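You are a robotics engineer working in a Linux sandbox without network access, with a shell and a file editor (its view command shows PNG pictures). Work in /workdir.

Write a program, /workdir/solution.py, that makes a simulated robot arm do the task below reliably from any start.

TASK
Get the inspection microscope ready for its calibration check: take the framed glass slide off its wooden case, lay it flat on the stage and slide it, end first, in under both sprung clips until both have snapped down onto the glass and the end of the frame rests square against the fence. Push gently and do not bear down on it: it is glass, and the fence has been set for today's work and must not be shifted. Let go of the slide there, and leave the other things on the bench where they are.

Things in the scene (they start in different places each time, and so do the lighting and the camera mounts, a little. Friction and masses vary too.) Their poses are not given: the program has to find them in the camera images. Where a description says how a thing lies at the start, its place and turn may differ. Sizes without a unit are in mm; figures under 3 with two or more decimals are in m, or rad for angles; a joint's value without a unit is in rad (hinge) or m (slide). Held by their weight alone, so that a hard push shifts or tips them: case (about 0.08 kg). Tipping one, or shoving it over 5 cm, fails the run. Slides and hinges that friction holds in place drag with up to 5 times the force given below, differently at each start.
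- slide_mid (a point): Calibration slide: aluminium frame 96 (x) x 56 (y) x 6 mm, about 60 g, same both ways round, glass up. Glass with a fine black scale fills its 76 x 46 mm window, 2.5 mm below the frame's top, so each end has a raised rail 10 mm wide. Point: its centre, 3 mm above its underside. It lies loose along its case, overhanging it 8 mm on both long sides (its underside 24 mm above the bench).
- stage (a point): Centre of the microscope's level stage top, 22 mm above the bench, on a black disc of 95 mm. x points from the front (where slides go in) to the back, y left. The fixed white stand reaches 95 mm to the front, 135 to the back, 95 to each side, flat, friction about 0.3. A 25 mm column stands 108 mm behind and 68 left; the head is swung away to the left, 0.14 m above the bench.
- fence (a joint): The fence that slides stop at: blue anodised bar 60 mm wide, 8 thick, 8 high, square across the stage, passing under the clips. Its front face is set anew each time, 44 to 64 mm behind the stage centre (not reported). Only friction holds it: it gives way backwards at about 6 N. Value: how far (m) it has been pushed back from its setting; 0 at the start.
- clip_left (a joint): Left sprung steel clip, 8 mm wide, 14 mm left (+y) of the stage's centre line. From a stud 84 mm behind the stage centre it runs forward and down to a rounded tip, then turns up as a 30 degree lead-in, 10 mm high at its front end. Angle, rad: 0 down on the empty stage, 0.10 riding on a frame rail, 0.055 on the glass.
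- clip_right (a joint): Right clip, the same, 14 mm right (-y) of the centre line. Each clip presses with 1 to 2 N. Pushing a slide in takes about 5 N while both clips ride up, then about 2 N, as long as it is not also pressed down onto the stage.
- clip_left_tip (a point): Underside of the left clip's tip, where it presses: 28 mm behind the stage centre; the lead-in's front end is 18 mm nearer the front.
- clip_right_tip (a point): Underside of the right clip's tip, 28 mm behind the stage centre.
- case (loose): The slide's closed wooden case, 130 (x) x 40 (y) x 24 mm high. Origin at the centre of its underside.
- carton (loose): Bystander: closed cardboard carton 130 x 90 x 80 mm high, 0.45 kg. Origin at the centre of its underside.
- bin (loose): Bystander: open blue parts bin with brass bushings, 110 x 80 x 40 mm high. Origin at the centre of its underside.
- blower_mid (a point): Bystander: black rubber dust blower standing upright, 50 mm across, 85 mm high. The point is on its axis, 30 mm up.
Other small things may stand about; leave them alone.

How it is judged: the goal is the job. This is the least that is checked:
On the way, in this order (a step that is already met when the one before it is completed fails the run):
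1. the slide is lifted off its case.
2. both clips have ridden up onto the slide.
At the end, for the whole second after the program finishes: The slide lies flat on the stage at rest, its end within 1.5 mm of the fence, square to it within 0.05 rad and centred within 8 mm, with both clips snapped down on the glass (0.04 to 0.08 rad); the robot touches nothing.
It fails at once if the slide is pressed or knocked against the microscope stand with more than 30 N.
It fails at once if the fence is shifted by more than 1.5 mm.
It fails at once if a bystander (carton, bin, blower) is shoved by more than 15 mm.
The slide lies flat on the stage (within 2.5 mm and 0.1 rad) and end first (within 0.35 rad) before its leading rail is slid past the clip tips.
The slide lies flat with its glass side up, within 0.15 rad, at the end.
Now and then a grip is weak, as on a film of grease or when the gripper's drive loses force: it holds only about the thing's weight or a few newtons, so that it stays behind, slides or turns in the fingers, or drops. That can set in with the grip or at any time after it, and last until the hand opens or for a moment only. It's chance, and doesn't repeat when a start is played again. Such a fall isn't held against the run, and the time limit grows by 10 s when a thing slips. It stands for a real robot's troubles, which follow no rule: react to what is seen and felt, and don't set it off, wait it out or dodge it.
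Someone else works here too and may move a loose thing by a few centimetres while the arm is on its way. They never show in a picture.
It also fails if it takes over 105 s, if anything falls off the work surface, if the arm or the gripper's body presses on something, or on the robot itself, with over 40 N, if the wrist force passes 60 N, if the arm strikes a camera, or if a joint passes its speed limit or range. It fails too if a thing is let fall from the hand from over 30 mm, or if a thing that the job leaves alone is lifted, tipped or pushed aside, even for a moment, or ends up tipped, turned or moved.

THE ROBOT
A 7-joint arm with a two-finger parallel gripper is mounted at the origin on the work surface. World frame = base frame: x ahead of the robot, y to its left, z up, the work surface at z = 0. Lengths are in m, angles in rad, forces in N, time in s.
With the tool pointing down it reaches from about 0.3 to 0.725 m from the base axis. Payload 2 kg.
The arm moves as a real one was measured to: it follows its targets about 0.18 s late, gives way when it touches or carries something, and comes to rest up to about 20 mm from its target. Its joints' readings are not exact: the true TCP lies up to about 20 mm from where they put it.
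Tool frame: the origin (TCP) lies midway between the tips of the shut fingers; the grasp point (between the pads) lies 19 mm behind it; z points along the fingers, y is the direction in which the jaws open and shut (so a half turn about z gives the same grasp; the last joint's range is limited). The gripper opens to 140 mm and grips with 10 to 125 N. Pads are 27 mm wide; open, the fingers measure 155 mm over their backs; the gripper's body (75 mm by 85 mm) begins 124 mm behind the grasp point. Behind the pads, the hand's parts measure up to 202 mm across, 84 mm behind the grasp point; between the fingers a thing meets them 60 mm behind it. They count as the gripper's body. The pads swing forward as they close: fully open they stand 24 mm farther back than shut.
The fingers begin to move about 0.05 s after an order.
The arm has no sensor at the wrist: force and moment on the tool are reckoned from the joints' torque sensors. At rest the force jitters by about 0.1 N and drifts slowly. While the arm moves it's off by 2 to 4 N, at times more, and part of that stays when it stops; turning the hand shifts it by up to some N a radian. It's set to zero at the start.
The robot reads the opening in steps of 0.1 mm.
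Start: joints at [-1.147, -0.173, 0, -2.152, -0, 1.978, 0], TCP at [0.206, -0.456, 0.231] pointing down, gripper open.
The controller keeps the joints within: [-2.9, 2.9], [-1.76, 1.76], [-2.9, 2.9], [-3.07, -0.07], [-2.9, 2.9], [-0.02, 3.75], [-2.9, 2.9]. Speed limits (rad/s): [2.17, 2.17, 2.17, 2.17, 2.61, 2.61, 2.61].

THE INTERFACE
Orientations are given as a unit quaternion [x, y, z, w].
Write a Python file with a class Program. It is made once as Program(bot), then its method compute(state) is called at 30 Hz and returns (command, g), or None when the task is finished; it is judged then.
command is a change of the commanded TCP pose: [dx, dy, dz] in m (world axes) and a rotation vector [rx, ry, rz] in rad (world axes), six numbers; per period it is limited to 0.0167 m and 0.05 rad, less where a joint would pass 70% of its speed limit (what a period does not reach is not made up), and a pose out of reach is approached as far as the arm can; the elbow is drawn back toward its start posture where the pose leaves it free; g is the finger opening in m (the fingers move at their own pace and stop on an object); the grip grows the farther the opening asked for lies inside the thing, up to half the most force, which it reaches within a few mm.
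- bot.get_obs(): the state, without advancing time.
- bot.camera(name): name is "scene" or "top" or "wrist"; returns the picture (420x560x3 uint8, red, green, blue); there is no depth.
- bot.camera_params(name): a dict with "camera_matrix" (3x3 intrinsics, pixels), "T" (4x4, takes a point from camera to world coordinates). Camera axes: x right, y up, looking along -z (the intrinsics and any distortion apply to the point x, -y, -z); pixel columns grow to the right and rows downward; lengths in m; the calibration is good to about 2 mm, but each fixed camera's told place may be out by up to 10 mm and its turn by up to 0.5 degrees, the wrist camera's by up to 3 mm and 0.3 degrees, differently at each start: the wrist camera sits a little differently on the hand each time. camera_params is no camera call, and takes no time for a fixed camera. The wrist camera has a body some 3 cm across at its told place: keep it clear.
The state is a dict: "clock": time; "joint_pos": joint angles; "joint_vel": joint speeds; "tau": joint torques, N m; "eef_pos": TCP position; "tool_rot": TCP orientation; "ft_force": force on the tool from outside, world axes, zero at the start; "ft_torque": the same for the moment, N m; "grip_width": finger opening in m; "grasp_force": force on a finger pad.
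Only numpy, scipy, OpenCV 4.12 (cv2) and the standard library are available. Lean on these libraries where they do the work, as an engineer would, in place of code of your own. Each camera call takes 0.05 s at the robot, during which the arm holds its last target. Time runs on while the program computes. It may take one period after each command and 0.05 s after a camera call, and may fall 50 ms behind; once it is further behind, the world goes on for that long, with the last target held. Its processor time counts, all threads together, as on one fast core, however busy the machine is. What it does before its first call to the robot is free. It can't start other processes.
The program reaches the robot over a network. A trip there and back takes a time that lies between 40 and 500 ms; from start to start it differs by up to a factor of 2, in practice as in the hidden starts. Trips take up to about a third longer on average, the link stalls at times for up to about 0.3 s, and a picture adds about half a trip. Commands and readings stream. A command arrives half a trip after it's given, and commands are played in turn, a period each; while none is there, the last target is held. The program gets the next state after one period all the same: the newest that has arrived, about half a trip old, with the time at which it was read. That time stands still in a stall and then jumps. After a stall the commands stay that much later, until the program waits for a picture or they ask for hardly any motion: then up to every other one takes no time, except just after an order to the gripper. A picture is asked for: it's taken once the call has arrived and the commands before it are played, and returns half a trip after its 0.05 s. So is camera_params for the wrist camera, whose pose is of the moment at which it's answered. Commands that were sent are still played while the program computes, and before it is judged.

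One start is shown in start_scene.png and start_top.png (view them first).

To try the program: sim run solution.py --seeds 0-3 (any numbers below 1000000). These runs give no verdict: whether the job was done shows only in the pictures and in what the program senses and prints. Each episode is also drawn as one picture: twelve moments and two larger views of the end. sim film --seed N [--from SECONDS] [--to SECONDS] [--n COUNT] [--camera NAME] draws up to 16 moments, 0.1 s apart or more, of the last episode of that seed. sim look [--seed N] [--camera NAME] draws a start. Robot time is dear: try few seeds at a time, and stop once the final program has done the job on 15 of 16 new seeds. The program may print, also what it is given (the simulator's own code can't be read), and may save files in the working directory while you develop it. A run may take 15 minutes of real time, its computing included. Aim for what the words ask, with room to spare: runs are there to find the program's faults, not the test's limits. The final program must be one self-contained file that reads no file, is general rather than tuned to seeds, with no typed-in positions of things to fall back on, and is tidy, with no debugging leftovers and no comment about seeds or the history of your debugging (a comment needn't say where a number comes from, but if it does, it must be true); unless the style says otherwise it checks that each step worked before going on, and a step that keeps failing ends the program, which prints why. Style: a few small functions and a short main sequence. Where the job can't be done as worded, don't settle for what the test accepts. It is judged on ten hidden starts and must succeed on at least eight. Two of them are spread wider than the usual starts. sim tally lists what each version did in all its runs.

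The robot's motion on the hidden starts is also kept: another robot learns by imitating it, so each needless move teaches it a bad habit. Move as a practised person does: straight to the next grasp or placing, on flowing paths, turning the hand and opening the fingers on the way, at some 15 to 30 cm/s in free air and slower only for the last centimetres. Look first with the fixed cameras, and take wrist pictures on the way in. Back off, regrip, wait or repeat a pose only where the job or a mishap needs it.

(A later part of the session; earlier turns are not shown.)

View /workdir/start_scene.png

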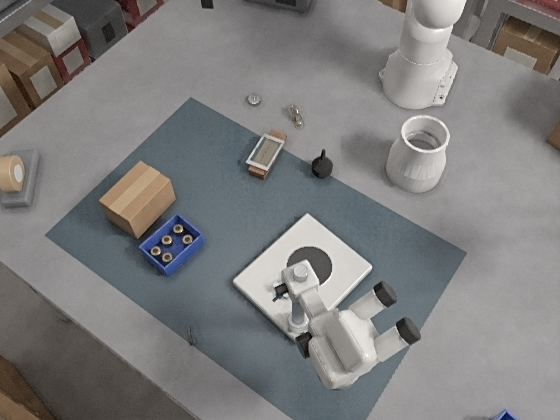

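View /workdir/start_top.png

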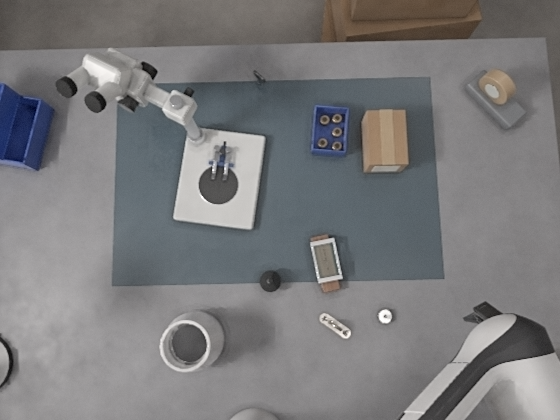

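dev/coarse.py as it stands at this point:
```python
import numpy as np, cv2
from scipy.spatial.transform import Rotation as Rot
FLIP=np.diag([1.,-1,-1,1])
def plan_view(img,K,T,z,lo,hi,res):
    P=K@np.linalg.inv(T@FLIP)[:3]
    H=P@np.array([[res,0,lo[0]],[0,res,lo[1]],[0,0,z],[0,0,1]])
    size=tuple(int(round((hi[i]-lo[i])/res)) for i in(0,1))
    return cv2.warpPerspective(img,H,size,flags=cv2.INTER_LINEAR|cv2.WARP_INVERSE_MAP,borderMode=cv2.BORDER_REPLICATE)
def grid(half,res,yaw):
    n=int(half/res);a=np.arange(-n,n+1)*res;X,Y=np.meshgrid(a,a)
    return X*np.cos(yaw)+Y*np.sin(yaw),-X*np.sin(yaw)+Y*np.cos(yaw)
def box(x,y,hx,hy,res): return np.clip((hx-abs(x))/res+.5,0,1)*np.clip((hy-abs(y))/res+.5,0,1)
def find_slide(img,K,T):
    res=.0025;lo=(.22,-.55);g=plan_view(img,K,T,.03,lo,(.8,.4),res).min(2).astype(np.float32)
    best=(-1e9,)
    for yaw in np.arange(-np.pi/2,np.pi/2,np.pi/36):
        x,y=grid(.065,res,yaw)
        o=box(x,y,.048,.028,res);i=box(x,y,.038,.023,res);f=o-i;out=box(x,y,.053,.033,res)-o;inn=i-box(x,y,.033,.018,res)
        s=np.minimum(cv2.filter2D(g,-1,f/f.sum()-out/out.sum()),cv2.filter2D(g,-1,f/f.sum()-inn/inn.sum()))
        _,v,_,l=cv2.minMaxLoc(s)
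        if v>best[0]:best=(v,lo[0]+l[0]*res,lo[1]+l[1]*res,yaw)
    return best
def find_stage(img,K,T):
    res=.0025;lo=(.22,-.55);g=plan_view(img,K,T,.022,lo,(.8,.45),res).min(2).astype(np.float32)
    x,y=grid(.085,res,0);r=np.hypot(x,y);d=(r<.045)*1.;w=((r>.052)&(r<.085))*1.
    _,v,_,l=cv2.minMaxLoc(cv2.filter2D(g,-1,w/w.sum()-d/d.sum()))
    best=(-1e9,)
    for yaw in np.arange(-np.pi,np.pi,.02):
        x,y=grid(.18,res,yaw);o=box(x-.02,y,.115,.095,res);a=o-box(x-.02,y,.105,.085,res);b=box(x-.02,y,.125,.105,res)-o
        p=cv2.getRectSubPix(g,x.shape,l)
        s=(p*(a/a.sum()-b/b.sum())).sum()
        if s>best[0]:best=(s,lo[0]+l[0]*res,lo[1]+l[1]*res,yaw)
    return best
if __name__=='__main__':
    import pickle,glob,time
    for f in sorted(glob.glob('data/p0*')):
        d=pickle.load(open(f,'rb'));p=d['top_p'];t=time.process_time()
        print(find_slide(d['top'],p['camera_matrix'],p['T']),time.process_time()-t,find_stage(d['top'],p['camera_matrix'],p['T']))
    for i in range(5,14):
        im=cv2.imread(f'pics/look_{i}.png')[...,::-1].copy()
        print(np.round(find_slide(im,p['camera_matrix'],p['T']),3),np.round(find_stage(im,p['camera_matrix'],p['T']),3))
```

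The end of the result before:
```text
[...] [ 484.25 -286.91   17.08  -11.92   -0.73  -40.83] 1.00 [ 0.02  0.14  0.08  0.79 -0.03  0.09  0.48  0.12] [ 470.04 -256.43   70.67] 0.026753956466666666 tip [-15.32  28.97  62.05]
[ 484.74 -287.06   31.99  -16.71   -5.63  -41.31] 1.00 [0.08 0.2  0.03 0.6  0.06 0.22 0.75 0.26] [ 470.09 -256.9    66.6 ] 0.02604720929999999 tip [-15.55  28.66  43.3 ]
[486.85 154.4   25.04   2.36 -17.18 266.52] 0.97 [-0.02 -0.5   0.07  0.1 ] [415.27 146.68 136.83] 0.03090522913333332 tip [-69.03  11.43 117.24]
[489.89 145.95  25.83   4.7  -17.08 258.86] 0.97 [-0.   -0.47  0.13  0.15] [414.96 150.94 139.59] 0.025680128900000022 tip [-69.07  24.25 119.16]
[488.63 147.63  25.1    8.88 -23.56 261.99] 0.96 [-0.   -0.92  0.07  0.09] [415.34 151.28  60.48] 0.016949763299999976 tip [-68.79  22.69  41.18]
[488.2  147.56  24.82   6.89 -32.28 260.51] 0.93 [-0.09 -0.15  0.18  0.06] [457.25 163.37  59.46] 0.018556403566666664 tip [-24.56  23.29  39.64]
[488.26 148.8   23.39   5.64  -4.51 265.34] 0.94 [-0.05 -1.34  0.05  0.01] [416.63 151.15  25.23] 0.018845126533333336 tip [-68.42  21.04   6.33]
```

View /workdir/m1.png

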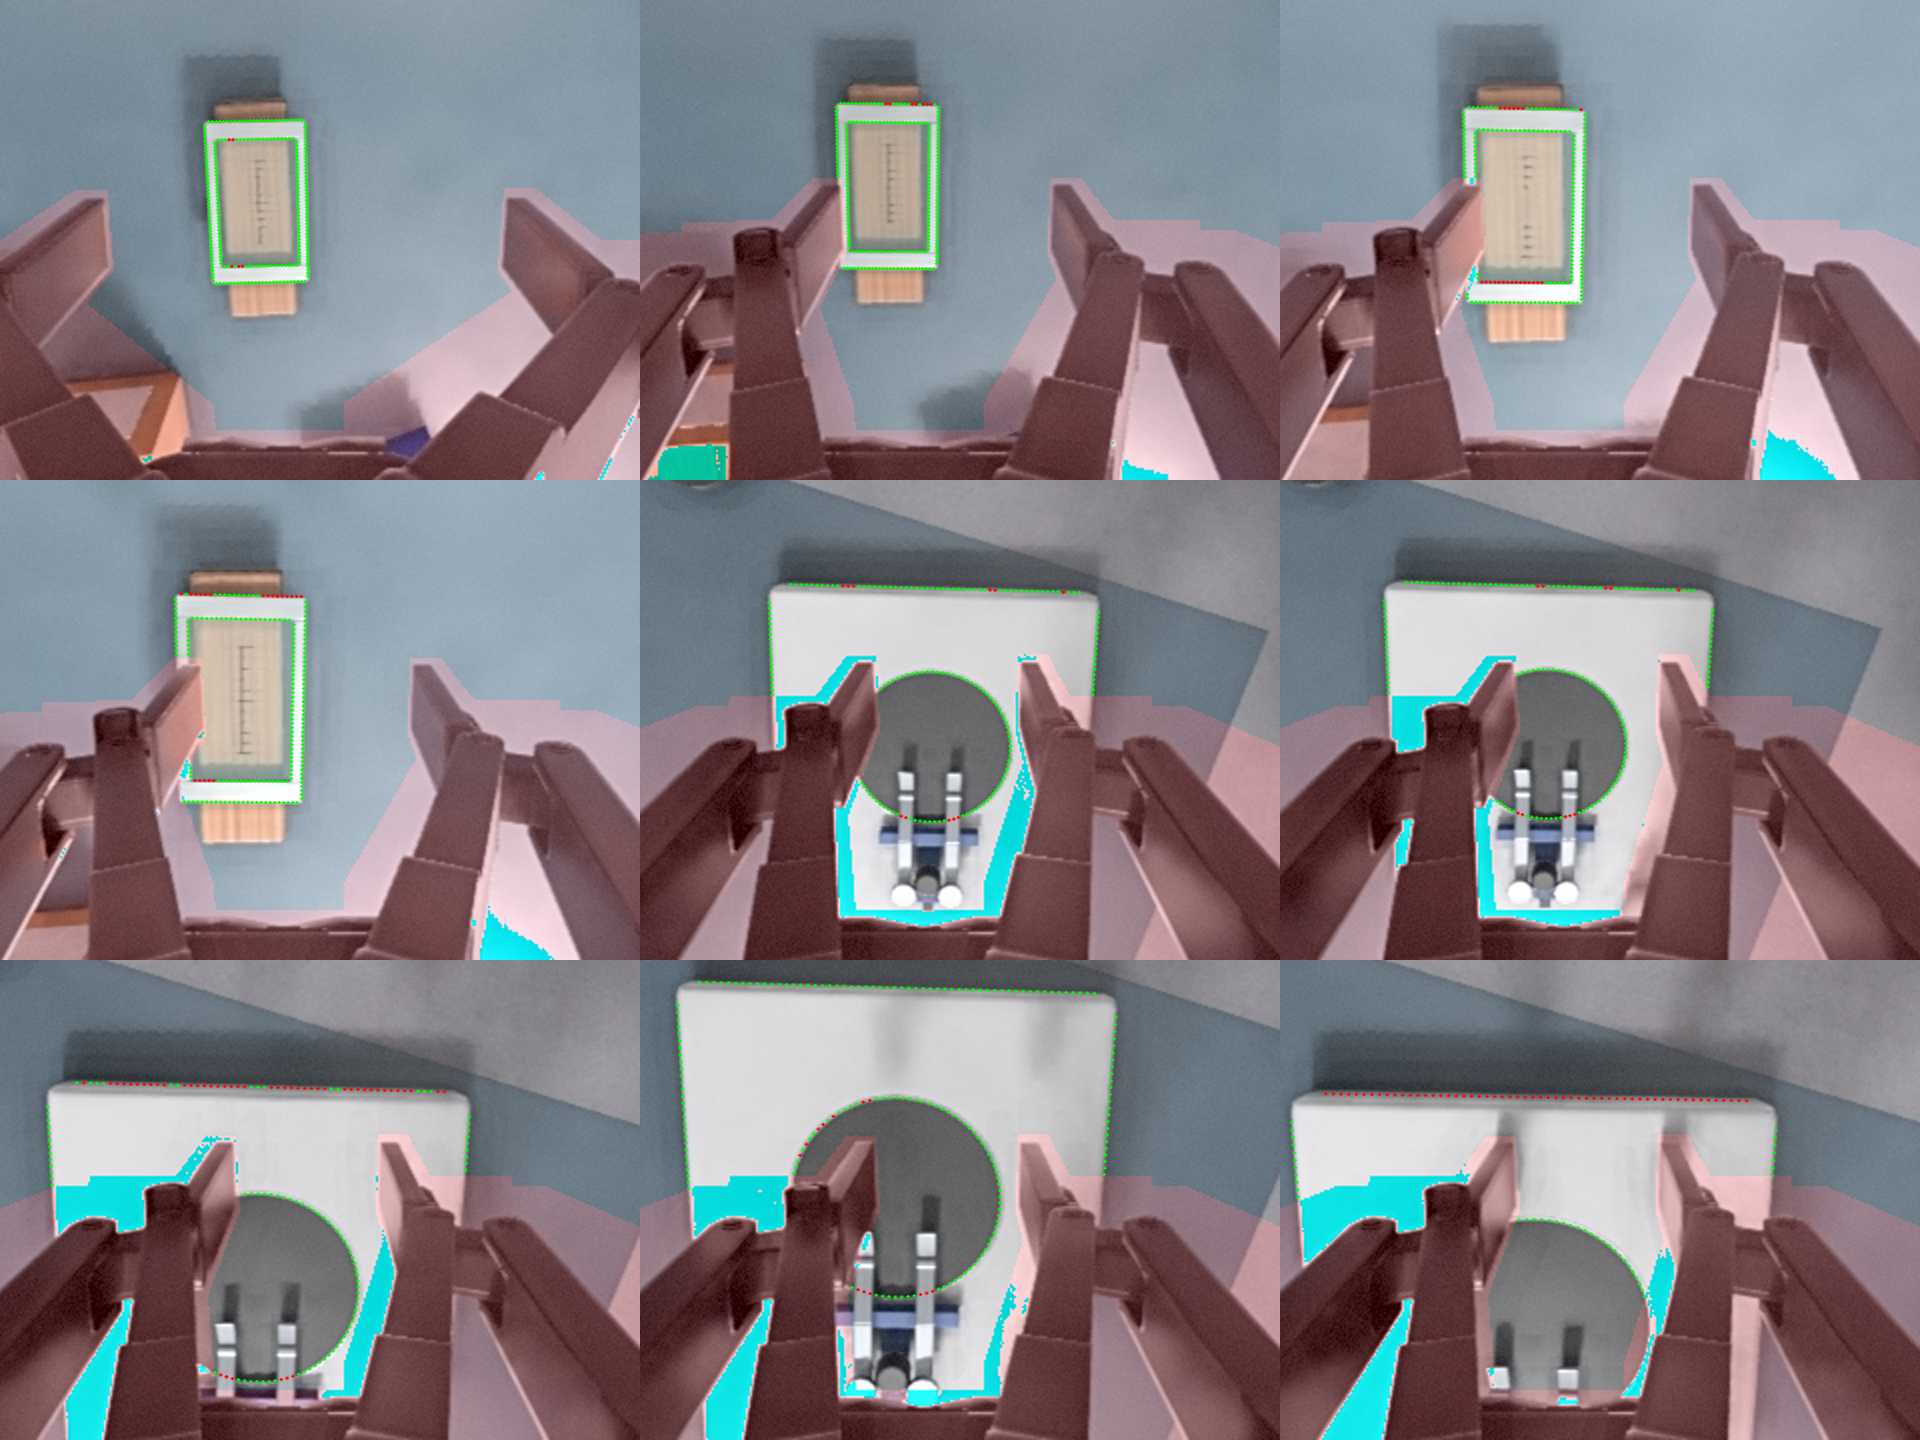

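```bash
cd /workdir; cat > solution.py <<'E'
"""Lay the framed slide on the microscope stage and push it under the clips to the fence.

Poses are 4x4 matrices in the frame of the arm's own readings. Everything precise is
measured with the wrist camera, so the error of those readings drops out.
"""
from collections import deque

import cv2
import numpy as np
from numpy.linalg import inv, norm
from scipy.interpolate import BSpline, CubicHermiteSpline
from scipy.optimize import least_squares
from scipy.spatial.transform import Rotation

DT = 1 / 30
HALF_LENGTH, HALF_WIDTH, HALF_HEIGHT = .048, .028, .003   # the slide
STAGE_Z, CASE_Z = .022, .024
TIP_CLEARANCE = .0013       # fingertips above the slide's underside
OPEN, AJAR, SHUT = .14, .078, .046
TRAVEL_Z = .115             # TCP height that clears the tallest bystander
LAY_X = -.042               # slide centre on the stage, its end short of the clips
LOOK_X = -.010              # slide centre with its rail under the clips, short of any fence
PICTURE_AGE = .13           # how much older a picture is than the state that follows it


class Mishap(Exception):
    """A step went wrong in a way that a fresh grasp can mend."""


class Failure(Exception):
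    """The job cannot go on."""


# ---------------------------------------------------------------- geometry

def pose(x=0., y=0., z=0., turn=(0, 0, 0)):
    T = np.eye(4)
    T[:3, :3] = cv2.Rodrigues(np.array(turn, float))[0]
    T[:3, 3] = x, y, z
    return T


DOWN = pose(turn=(np.pi, 0, 0))
HALF_TURN = pose(turn=(0, 0, np.pi))


def apply(T, points):
    return points @ T[:3, :3].T + T[:3, 3]


def yaw(T):
    return np.arctan2(T[1, 0], T[0, 0])


def tilt(T):
    return np.arccos(min(abs(T[2, 2]), 1.))


def difference(a, b):
    """Shift and rotation vector, in world axes, that take pose b to pose a."""
    return np.r_[a[:3, 3] - b[:3, 3], Rotation.from_matrix(a[:3, :3] @ b[:3, :3].T).as_rotvec()]


def displaced(T, change):
    moved = pose(turn=change[3:]) @ T
    moved[:3, 3] = T[:3, 3] + change[:3]
    return moved


def at_height(T, z):
    return pose(z=z - T[2, 3]) @ T


def hand_pose(state):
    return pose(*state["eef_pos"], Rotation.from_quat(state["tool_rot"]).as_rotvec())


def tip_z(width):
    """Fingertip position along the tool axis: the pads swing on 100 mm links."""
    return .1 * (np.sqrt(1 - (5 * width - .049) ** 2) - .9988)


# The slide as it sits in the hand after a good grasp.
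IDEAL_GRIP = pose(z=tip_z(2 * HALF_WIDTH) + TIP_CLEARANCE - HALF_HEIGHT) @ DOWN


# ---------------------------------------------------------------- vision

def edge(start, end, dark, wall=0., step=.002):
    """Samples of an edge: point, tangent, direction of its dark side, height of the wall below."""
    start, end = np.array(start, float), np.array(end, float)
    length = norm(end - start)
    points = np.linspace(start, end, max(3, int(length / step)))
    return np.c_[points, np.tile(np.r_[(end - start) / length, dark, wall], (len(points), 1))]


def circle(radius):
    angle = np.linspace(0, 2 * np.pi, 100, endpoint=False)
    c, s, zero = np.cos(angle), np.sin(angle), 0 * angle
    return np.c_[radius * c, radius * s, zero, -s, c, zero, -c, -s, zero, zero]


def pad_edges(width):
    y, z = width / 2, tip_z(width)
    return np.vstack([e for s in (1, -1) for e in (
        edge((-.011, s * y, z), (.011, s * y, z), (0, s, 0), step=.001),
        edge((-.0135, s * (y + .0015), z), (-.0135, s * (y + .005), z), (1, 0, 0), step=.0007),
        edge((.0135, s * y, z - .002), (.0135, s * y, z - .03), (0, s, 0)))])


SLIDE_EDGES = np.vstack([e for s in (1, -1) for e in (
    edge((-.046, s * .028, .003), (.046, s * .028, .003), (0, s, 0), .006),
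    edge((-.036, s * .023, .003), (.036, s * .023, .003), (0, -s, 0), .0025),
    edge((s * .048, -.026, .003), (s * .048, .026, .003), (s, 0, 0), .006),
    edge((s * .038, -.021, .003), (s * .038, .021, .003), (-s, 0, 0), .0025))])
# The stand's edges are rounded, so their outline lies a little below the stage.
STAND_EDGES = np.vstack([
    edge((-.095, -.085, -.0055), (-.095, .085, -.0055), (-1, 0, 0), .016, .003),
    edge((-.085, .095, -.0055), (.07, .095, -.0055), (0, 1, 0), .016, .003),
    edge((-.085, -.095, -.0055), (.12, -.095, -.0055), (0, -1, 0), .016, .003)])
STAGE_EDGES = np.vstack([STAND_EDGES, circle(.0475)])
FENCE_EDGES = np.vstack([  # rear top edge outside the clips, from the foot of the front face
    edge((.008, s * .020, .008), (.008, s * .029, .008), (-1, 0, 0), step=.001) for s in (1, -1)])


class View:
    """A picture and the pose of the camera that took it."""

    def __init__(self, image, matrix, camera):
        self.image = image
        self.white = image.min(axis=2).astype(np.float32)
        self.hidden = np.zeros(image.shape[:2], np.uint8)
        self.eye = camera[:3, 3]
        self.projection = matrix @ np.diag([1., -1, -1]) @ inv(camera)[:3]

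    def project(self, T, points):
        h = apply(self.projection @ T, points)
        return h[:, :2] / h[:, 2:]

    def plan(self, image, T, half, pixel):
        """The image on the xy plane of T: a square of 2 * half + 1 pixels about its origin."""
        grid = np.array([[pixel, 0, -half * pixel], [0, pixel, -half * pixel], [0, 0, 0], [0, 0, 1]])
        return cv2.warpPerspective(image, self.projection @ T @ grid, (2 * half + 1,) * 2,
                                   flags=cv2.INTER_LINEAR | cv2.WARP_INVERSE_MAP,
                                   borderMode=cv2.BORDER_REPLICATE)

    def hide_fingers(self, hand, width):
        y, z = width / 2, tip_z(width)
        parts = ([(.015, y - .001, y + .010, z + .001), (.015, y - .001, y + .010, z - .066)],
                 [(.017, y + .004, y + .03, z - .06), (.021, .012, .03, -.15)],
                 [(.016, y + .01, y + .04, z - .06), (.016, y + .02, y + .06, z - .11), (.02, .02, .06, -.15)],
                 [(.0375, 0, .06, -.143), (.0375, 0, .06, -.18)])
        for side in (1, -1):
            for part in parts:
                corners = [(s * x, side * v, h) for x, *span, h in part for s in (1, -1) for v in span]
                outline = cv2.convexHull(self.project(hand, np.array(corners)).round().astype(np.int32))
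                cv2.fillConvexPoly(self.hidden, outline, 1)


def edge_pixels(view, pixels, normals, reach):
    """The steepest bright-to-dark step along each normal, and whether there is one."""
    offsets = np.arange(-reach - 1, reach + 1.01, .25)
    grid = (pixels[:, None] + offsets[:, None] * normals[:, None]).astype(np.float32)
    profile = cv2.remap(view.white, grid, None, cv2.INTER_CUBIC, borderMode=cv2.BORDER_REPLICATE)
    hidden = cv2.remap(view.hidden, grid, None, cv2.INTER_NEAREST, borderValue=1) > 0
    drop = (profile[:, :-6] - profile[:, 6:]) * ~hidden[:, 3:-3]
    peak = drop[:, 1:-1].argmax(axis=1) + 1
    before, best, after = (drop[np.arange(len(peak)), peak + i] for i in (-1, 0, 1))
    offset = offsets[peak + 3] + .125 * (before - after) / np.minimum(before - 2 * best + after, -1e-6)
    visible = ~hidden[:, len(offsets) // 2]
    found = visible & (best > 6) & (best >= before) & (best >= after)
    return pixels + offset[:, None] * normals, found, visible


def fit(view, edges, guess, spread, reaches):
    """Fit an edge model near a guessed pose; returns the pose and the share of edges that agree."""
    def placed(x):
        return guess @ pose(*x[:3], x[3:])

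    def miss(x):
        return ((view.project(placed(x), points) - seen) * normals).sum(axis=1)

    def cost(x):
        return np.r_[soft * np.arcsinh((miss(x) * weight)[found] / soft), .5 * x / spread]

    x = np.zeros(6)
    top, tangent, dark, wall = edges[:, :3], edges[:, 3:6], edges[:, 6:9], edges[:, 9]
    for reach in reaches:
        T = placed(x)
        # Where the wall below an edge is in view, the step may lie anywhere on it.
        facing = ((apply(inv(T), view.eye) - top) * dark).sum(axis=1) > 0
        points = top - np.outer(wall * facing / 2, (0, 0, 1))
        pixels = view.project(T, points)
        along = view.project(T, points + .001 * tangent) - pixels
        normals = along[:, ::-1] * (1, -1) / norm(along, axis=1)[:, None]
        normals *= np.sign(((view.project(T, points + .001 * dark) - pixels) * normals).sum(axis=1))[:, None]
        doubt = abs(((view.project(T, top) - pixels) * normals).sum(axis=1))
        soft = .075 * reach
        weight = 1 / np.hypot(1, doubt / (2 * soft))
        seen, found, visible = edge_pixels(view, pixels, normals, reach)
        x = least_squares(cost, x, x_scale=[.001] * 3 + [.01] * 3, method="lm", xtol=1e-3, ftol=1e-3).x
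    return placed(x), np.sum(found & (abs(miss(x)) < .7 + doubt)) / max(visible.sum(), 10)


def frame_candidates(view, centre, radius, heights):
    """Level poses, best first, at which a bright frame of the slide's size shows."""
    pixel, margin = .0025, 22
    half = int(radius / pixel) + margin
    found = []
    for z in heights:
        for angle in np.arange(-np.pi / 2, np.pi / 2, np.pi / 36):
            plane = pose(centre[0], centre[1], z + HALF_HEIGHT, (0, 0, angle))
            plan = view.plan(view.white, plane, half, pixel)
            bars, rails = cv2.blur(plan, (27, 1)), cv2.blur(plan, (1, 15))
            end = 2 * half + 1 - margin
            strips = [[bars[margin + s * i:end + s * i, margin:end] for i in (8, 10, 13)] for s in (1, -1)]
            strips += [[rails[margin:end, margin + s * i:end + s * i] for i in (14, 17, 21)] for s in (1, -1)]
            score = sum(np.sqrt(np.clip(frame - inside, 0, 50)) + .5 * np.sqrt(np.clip(frame - outside, 0, 50))
                        for inside, frame, outside in strips)
            _, best, _, spot = cv2.minMaxLoc(score)
            found.append((best, plane @ pose(*(np.array(spot) + margin - half) * pixel, -HALF_HEIGHT)))
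    return [T for _, T in sorted(found, key=lambda f: -f[0])]


def find_stage(view, centre, radius):
    """Rough pose of the stage: a black disc on white, then the turn of the stand around it."""
    pixel = .0025
    half = int(radius / pixel)
    plane = pose(centre[0], centre[1], STAGE_Z)
    r = np.hypot(*np.mgrid[-34:35, -34:35]) * pixel
    disc, ring = r < .045, (r > .052) & (r < .085)
    response = cv2.filter2D(view.plan(view.white, plane, half, pixel), -1, ring / ring.sum() - disc / disc.sum())
    middle = plane @ pose(*(np.array(cv2.minMaxLoc(response)[3]) - half) * pixel)

    def outline_contrast(T):
        inner, outer = (view.project(T, STAND_EDGES[:, :3] + s * STAND_EDGES[:, 6:9]) for s in (-.004, .004))
        grey = cv2.remap(view.white, np.float32([inner, outer]), None, cv2.INTER_LINEAR)
        return np.mean(grey[0] - grey[1])

    return max((middle @ pose(turn=(0, 0, a)) for a in np.arange(-np.pi, np.pi, .02)), key=outline_contrast)


def find_slide(view, near):
    """The slide within some centimetres of a place, or None."""
    guesses = frame_candidates(view, near[:2, 3], .09, near[2, 3] + np.array([-.02, 0, .02]))
    slide, share = max((fit(view, SLIDE_EDGES, guess, [.02] * 3 + [.02, .02, .2], (4, 2, 1.5))
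                        for guess in guesses[:2]), key=lambda f: f[1])
    return slide if share > .6 else None


def track_slide(view, expected):
    slide, share = fit(view, SLIDE_EDGES, expected, [.005] * 3 + [.02, .02, .05], (4, 2, 1.5))
    return slide if share > .5 else None


def track_stage(view, expected, rough=False):
    if rough:
        expected, _ = fit(view, STAND_EDGES, expected, [.03] * 3 + [.002, .002, .1], (40, 12))
    stage, share = fit(view, STAGE_EDGES, expected, [.005] * 3 + [.005, .005, .03], (5, 2.5, 1.5))
    if share < .5:
        raise Failure("the stage is not where it was seen before")
    return stage


def find_fence(view, stage):
    """Pose of the foot of the fence's front face."""
    pixel, half = .0005, 60
    plan = view.plan(view.image, stage @ pose(.06, 0, .008), half, pixel).astype(np.float32)
    blue = plan[..., 2] - plan[..., 0]
    profile = np.r_[blue[4:19], blue[-19:-4]].mean(axis=0)
    step = np.convolve(profile, np.r_[-np.ones(10), np.ones(10)], "same")
    rear = .06 + (36 + step[36:94].argmax() - half) * pixel
    fence, share = fit(view, FENCE_EDGES, stage @ pose(rear - .008), [.005, 1e-5, 1e-5, 1e-5, 1e-5, .01], (2, 1.5))
    if share < .4:
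        raise Failure("the fence cannot be seen")
    return fence


# ---------------------------------------------------------------- arm

# Link offsets a, d and twist in quarter turns; joint and flange stiffness; joint friction, N m.
LINKS = [(0, .333, 0), (0, 0, -1), (0, .316, 1), (.0825, 0, 1), (-.0825, .384, -1), (0, 0, 1), (.088, 0, 1)]
JOINT_STIFFNESS = np.diag([40., 30, 50, 25, 35, 25, 10])
FLANGE_STIFFNESS = np.diag([750., 750, 750, 15, 15, 15])
FRICTION = np.array([.4, .9, .35, 1.4, .5, .5, .4])


def jacobians(joints):
    """Jacobians of the TCP and of the flange."""
    T, frames = np.eye(4), []
    for (a, d, twist), angle in zip(LINKS, joints):
        T = T @ pose(a, turn=(twist * np.pi / 2, 0, 0)) @ pose(z=d, turn=(0, 0, angle))
        frames.append(T)
    axes, origins = np.array(frames)[:, :3, 2], np.array(frames)[:, :3, 3]
    return [np.c_[np.cross(axes, T[:3, 3] + reach * T[:3, 2] - origins), axes].T for reach in (.351, .107)]


class Arm:
    """Steers the hand to a goal pose. Methods that move are generators of commands."""

    def __init__(self, bot, state):
        self.bot, self.state = bot, state
        self.goal = self.sent = hand_pose(state)
        self.opening = OPEN
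        self.holding = False
        self.lead, self.trim = np.zeros(6), np.zeros(6)
        self.trip = .25
        self.goals = deque([self.goal] * 40, maxlen=40)
        self.states = deque([state] * 40, maxlen=40)
        self.matrix = self.mount = None

    @property
    def hand(self):
        return hand_pose(self.state)

    def sense(self, state):
        self.state = state
        self.states.append(state)

    def force(self):
        return np.mean([self.states[-i]["ft_force"] for i in range(1, 5)], axis=0)

    def due(self):
        """The goal that the newest reading should have reached by now."""
        return self.goals[-min(round((self.trip + .2) / DT), len(self.goals))]

    def step(self, goal):
        """One period: the goal, a lead that overcomes the joints' friction, and a slow trim."""
        if self.holding and self.state["grip_width"] < 2 * HALF_WIDTH - .005:
            raise Mishap("the slide slipped out of the fingers")
        tcp, flange = jacobians(self.state["joint_pos"])
        compliance = tcp @ inv(JOINT_STIFFNESS + flange.T @ FLANGE_STIFFNESS @ flange)
        to_go = np.linalg.pinv(tcp) @ difference(goal, self.hand)
        self.lead += .25 * (compliance @ (FRICTION * np.tanh(to_go / .0015)) - self.lead)
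        if norm(goal[:3, 3] - self.due()[:3, 3]) < .03:
            limit = np.array([.002] * 3 + [.01] * 3)
            self.trim += DT * np.clip(difference(self.due(), self.hand), -limit, limit)
            self.trim = np.clip(self.trim, -3 * limit, 3 * limit)
        else:
            self.trim *= .95
        self.goal = goal
        self.goals.append(goal)
        change = difference(displaced(goal, self.lead + self.trim), self.sent)
        change /= max(1, norm(change[:3]) / .016, norm(change[3:]) / .048)
        self.sent = displaced(self.sent, change)
        yield change

    def move(self, end, via=(), speed=.25, stop=None):
        """Go to a pose on a smooth curve, rounding the via poses. True if stop() cut it short."""
        start = self.goal
        knots = np.array([T[:3, 3] for T in (start, *via, end)])
        degree = min(2, len(knots) - 1)
        curve = BSpline(np.r_[[0] * degree, np.linspace(0, 1, len(knots) - degree + 1), [1] * degree], knots, degree)
        points = curve(np.linspace(0, 1, 200))
        arc = np.r_[0, np.cumsum(norm(np.diff(points, axis=0), axis=1))]
        turn = difference(end, start)[3:]
        duration = max(arc[-1] / speed + .3, norm(turn) / .8)
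        for u in np.linspace(0, 1, int(duration / DT) + 1)[1:]:
            if stop and stop():
                return True
            s = u * u * (3 - 2 * u)
            goal = pose(turn=turn * min(1, 1.2 * s)) @ start
            goal[:3, 3] = [np.interp(s * arc[-1], arc, axis) for axis in points.T]
            yield from self.step(goal)
        return False

    def hold(self, seconds, until=None):
        for _ in range(round(seconds / DT)):
            if until and until():
                return
            yield from self.step(self.goal)

    def timed_picture(self, camera):
        before = self.bot.get_obs()
        image = self.bot.camera(camera)
        self.sense(self.bot.get_obs())
        self.goals.extend([self.goal] * len(self.goals))
        return image, before, self.state

    def look(self):
        """A wrist view, and the hand's pose at the moment it was taken."""
        image, before, after = self.timed_picture("wrist")
        span = max(after["clock"] - before["clock"], DT)
        self.trip += .3 * (np.clip(span - .05, .04, .6) - self.trip)
        rates = [jacobians(s["joint_pos"])[0] @ s["joint_vel"] for s in (before, after)]
        path = CubicHermiteSpline([-span, 0], [difference(hand_pose(before), self.hand), np.zeros(6)], rates)
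        hand = displaced(self.hand, path(-min(PICTURE_AGE, span)))
        view = View(image, self.matrix, hand @ self.mount)
        view.hide_fingers(hand, after["grip_width"])
        return view, hand

    def calibrate(self):
        """Find how the wrist camera really sits on the hand from the fingertips in its picture."""
        told = self.bot.camera_params("wrist")
        image, before, after = self.timed_picture("wrist")
        self.trip = np.clip(after["clock"] - before["clock"] - .05, .04, .6)
        self.matrix, self.mount = told["camera_matrix"], inv(self.hand) @ told["T"]
        seen, share = fit(View(image, self.matrix, self.mount), pad_edges(after["grip_width"]),
                          np.eye(4), [.004] * 3 + [.003] * 3, (8, 3, 1.5))
        if share < .4:
            raise Failure("the fingertips cannot be seen")
        self.mount = inv(seen) @ self.mount


# ---------------------------------------------------------------- the job

def survey(arm):
    """Rough poses of the slide and the stage from the top camera."""
    told = arm.bot.camera_params("top")
    view = View(arm.bot.camera("top"), told["camera_matrix"], told["T"])
    return frame_candidates(view, (.5, -.15), .3, [CASE_Z + HALF_HEIGHT])[0], find_stage(view, (.5, .05), .45)


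def facing(slide, heading):
    """The slide's pose taken the way round that points along a heading."""
    return slide if np.cos(yaw(slide) - heading) > 0 else slide @ HALF_TURN


def job(arm):
    slide, stage = survey(arm)
    arm.calibrate()
    slide = facing(slide, np.arctan2(slide[1, 3], slide[0, 3]) / 2)
    yield from arm.move(at_height(slide @ DOWN, TRAVEL_Z - .01))
    view, _ = arm.look()
    slide = facing(find_slide(view, slide), yaw(slide))
    arm.opening = AJAR
    over = pose(z=.016) @ slide @ inv(IDEAL_GRIP)
    yield from arm.move(over, [pose(z=.04) @ over], .15)
    yield from arm.hold(.3)
    view, _ = arm.look()
    slide = track_slide(view, slide)
    yield from arm.move(slide @ inv(IDEAL_GRIP), speed=.04)
    yield from arm.hold(1.)
    arm.opening = SHUT
    yield from arm.hold(1.5, lambda: arm.state["grasp_force"] > 20)
    arm.holding = True
    grip = inv(arm.hand) @ slide
    grip[1, 3] = 0
    hover = at_height(stage @ pose(LAY_X) @ DOWN, .085)
    yield from arm.move(hover, [at_height(arm.goal, TRAVEL_Z + .02), at_height(hover, TRAVEL_Z + .01)])
    view, hand = arm.look()
    stage = track_stage(view, stage, rough=True)
    over = stage @ pose(LAY_X, 0, HALF_HEIGHT + .008) @ inv(grip)
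    yield from arm.move(over, [pose(z=.025) @ over], .12)
    yield from arm.hold(.3)
    view, hand = arm.look()
    stage = track_stage(view, stage)
    yield from arm.move(stage @ pose(LAY_X, 0, HALF_HEIGHT + .002) @ inv(grip), speed=.03)
    f = arm.force()[2]
    for i in range(45):
        if arm.force()[2] - f > 3:
            break
        yield from arm.step(pose(z=-.004 * DT) @ arm.goal)
    arm.look()
    z = (inv(stage) @ arm.hand @ grip)[2, 3]
    print("contact", z)
    arm.trim[2] = 0
    arm.goal = stage @ pose(LAY_X, 0, z) @ inv(grip)
    yield from arm.move(stage @ pose(LOOK_X, 0, z) @ inv(grip), speed=.025)
    yield from arm.hold(.3)
    view, hand = arm.look()
    stage = track_stage(view, stage)
    fence = find_fence(view, stage)
    print("fence", inv(stage) @ fence)
    x = (inv(stage) @ fence)[0, 3] - HALF_LENGTH
    yield from arm.move(stage @ pose(x - .002, 0, z) @ inv(grip), speed=.02)
    for i in range(40):
        yield from arm.step(displaced(arm.goal, np.r_[stage[:3, 0] * .003 * DT, 0, 0, 0]))
    arm.look()
    arm.holding = False
    arm.goal = arm.hand
    arm.opening = AJAR
    yield from arm.hold(.4)
    yield from arm.move(pose(z=.05) @ arm.goal, speed=.15)
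    yield from arm.hold(.3)
    arm.look()


class Program:
    def __init__(self, bot):
        self.bot = bot
        self.arm = self.commands = None

    def compute(self, state):
        if self.arm is None:
            self.arm = Arm(self.bot, state)
            self.commands = job(self.arm)
        self.arm.sense(state)
        try:
            return next(self.commands), self.arm.opening
        except StopIteration:
            return None
        except Failure as reason:
            print("Stopped:", reason)
            return None
E
cat > dev/tail.py <<'E'

# ======== development logging
import pickle, time, traceback, sys
_P=Program; _L={'log':[],'pics':[],'fits':[]}
_fit=fit
def fit(view,edges,guess,spread,reaches):
    T,q=_fit(view,edges,guess,spread,reaches);_L['fits'].append((len(_L['pics'])-1,len(edges),guess,T,q));return T,q
_look=Arm.look
def look(self):
    v,h=_look(self);_L['pics'].append(dict(img=v.image,hand=h,mount=self.mount,K=self.matrix,st=self.state,k=len(_L['log']),where=sys._getframe(1).f_code.co_name));return v,h
Arm.look=look
class Bot:
    def __init__(s,b):s.b=b
    def get_obs(s):return s.b.get_obs()
    def camera_params(s,n):
        r=s.b.camera_params(n);_L[n+'_p']=r;return r
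    def camera(s,n):
        r=s.b.camera(n);_L.setdefault(n,r);return r
def _stack(g):
    o=[]
    while g is not None and getattr(g,'gi_frame',None): o.append(g.gi_code.co_name);g=g.gi_yieldfrom
    return '/'.join(o[1:-1])
class Program(_P):
    def __init__(s,b):super().__init__(Bot(b))
    def compute(s,st):
        try:r=super().compute(st)
        except Exception: print(traceback.format_exc());r=None
        a=s.arm
        if r is None:
            f='/workdir/data/run_%d.pkl'%(time.time()*10%1e7);pickle.dump(_L,open(f,'wb'));print(f,'trip %.2f'%a.trip)
        else:
            _L['log'].append(dict(st=st,goal=a.goal,sent=a.sent,due=a.due(),lead=a.lead.copy(),trim=a.trim.copy(),g=r[1],ph=_stack(s.commands)))
            r=_hook(s,st,r)
        return r
def _hook(s,st,r): return r
E
cat > dev/run.sh <<'E'
cd /workdir; cat solution.py dev/tail.py $2 > dev/dbg.py; sim run dev/dbg.py --seeds $1
E
cat > dev/show.py <<'E'
import sys,pickle,glob,os;sys.path.insert(0,'.')
from solution import *
np.set_printoptions(linewidth=220,formatter={'float':lambda x:'%5.1f'%x})
def load(a):
    return pickle.load(open(sorted(glob.glob('data/run_*'),key=os.path.getmtime)[int(a)] if int(a)<0 else f'data/run_{a}.pkl','rb'))
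def six(T): return np.r_[T[:3,3],cv2.Rodrigues(T[:3,:3])[0].ravel()]*1e3
def view(p):
    v=View(p['img'],p['K'],p['hand']@p['mount']);v.hide_fingers(p['hand'],p['st']['grip_width']);return v
def trace(L,n=4,t0=0,t1=1e9):
    ks=[p['k'] for p in L['pics']]
    for i,r in enumerate(L['log']):
        st=r['st']
        if not t0<=st['clock']<=t1: continue
        if i in ks: print('-- picture',ks.index(i))
        if i%n==0:
            H=hand_pose(st);R=pose(turn=(0,0,yaw(r['goal'])))[:3,:3].T;b=lambda d:np.r_[R@d[:3],R@d[3:]]*1e3
            print('%5.2f'%st['clock'],R@H[:3,3]*1e3,'e',b(difference(H,r['due'])),'c',b(difference(r['sent'],r['goal']))[[0,1,2]],'F',R@st['ft_force'],'%.1f %.0f'%(st['grip_width']*1e3,st['grasp_force']),r['ph'][-22:])
def sheet(L,out='m1.png',idx=None,k=2,cols=4,over=True):
    ims=[]
    for i,p in enumerate(L['pics']):
        if idx is not None and i not in idx: continue
        v=view(p);x,y,w,h=160,130,240,230;im=cv2.resize(p['img'][y:y+h,x:x+w],None,fx=k,fy=k,interpolation=cv2.INTER_CUBIC)
        for j,n,g,T,q in L['fits']:
            if j==i and over:
                for E in(SLIDE_EDGES,STAGE_EDGES,FENCE_EDGES):
                    if len(E)==n:
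                        for u in v.project(T,E[::2,:3]): cv2.circle(im,tuple((((u-[x,y]+.5)*k-.5)*16).round().astype(int).tolist()),12,(255,0,0),-1,cv2.LINE_AA,4)
        cv2.putText(im,'%d %s %.1f'%(i,p['where'],p['st']['clock']),(5,18),0,.6,(255,255,0),2);ims.append(im)
    while len(ims)%cols: ims.append(0*ims[0])
    cv2.imwrite(out,np.vstack([np.hstack(ims[i:i+cols]) for i in range(0,len(ims),cols)])[...,::-1])
def fits(L):
    for j,n,g,T,q in L['fits']: print(j,n,six(T),'%.2f'%q,'d',six(inv(g)@T))
if __name__=='__main__':
    L=load(sys.argv[1]);a=[float(x) for x in sys.argv[2:]]
    if a: trace(L,int(a[0]),*a[1:])
    fits(L);sheet(L)
E
cat > dev/a5.py <<'E'
from show import *
import time
d=pickle.load(open(sorted(glob.glob('data/p0*'))[1],'rb'));p=d['top_p']
np.set_printoptions(linewidth=220,formatter={'float':lambda x:'%7.3f'%x})
for i in range(5,14):
    v=View(cv2.imread(f'pics/look_{i}.png')[...,::-1].copy(),p['camera_matrix'],p['T']);t=time.process_time()
    a=frame_candidates(v,(.5,-.15),.3,[.027])[0];b=find_stage(v,(.5,.05),.45)
    print(a[:2,3],yaw(a),b[:2,3],yaw(b),time.process_time()-t)
E
python3 dev/a5.py
```

```text
[  0.580  -0.228] -0.2617993877991509 [  0.600   0.172] -0.3015926535897906 0.13833816600000004
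[  0.485  -0.277] -1.7763568394002505e-15 [  0.475   0.140] 0.2984073464102099 0.13360476500000007
[  0.445  -0.140] -1.7763568394002505e-15 [  0.583   0.098] -0.26159265358979056 0.13222790000000018
[  0.466  -0.336] 0.08726646259971461 [  0.537   0.098] 0.01840734641020969 0.14839230999999997
[  0.511  -0.096] 0.6108652381980127 [  0.562   0.175] -0.26159265358979056 0.13129004799999988
[  0.550  -0.340] -0.6108652381980164 [  0.603   0.055] -0.12159265358979045 0.11123377999999962
[  0.446  -0.219] 0.26179938779914735 [  0.578   0.090] -0.0815926535897904 0.09168899900000005
[  0.515  -0.335] -0.2617993877991509 [  0.532   0.158] -0.20159265358979048 0.09146162600000007
[  0.413  -0.291] -0.8726646259971655 [  0.490   0.120] 0.1384073464102098 0.09442271300000016
```

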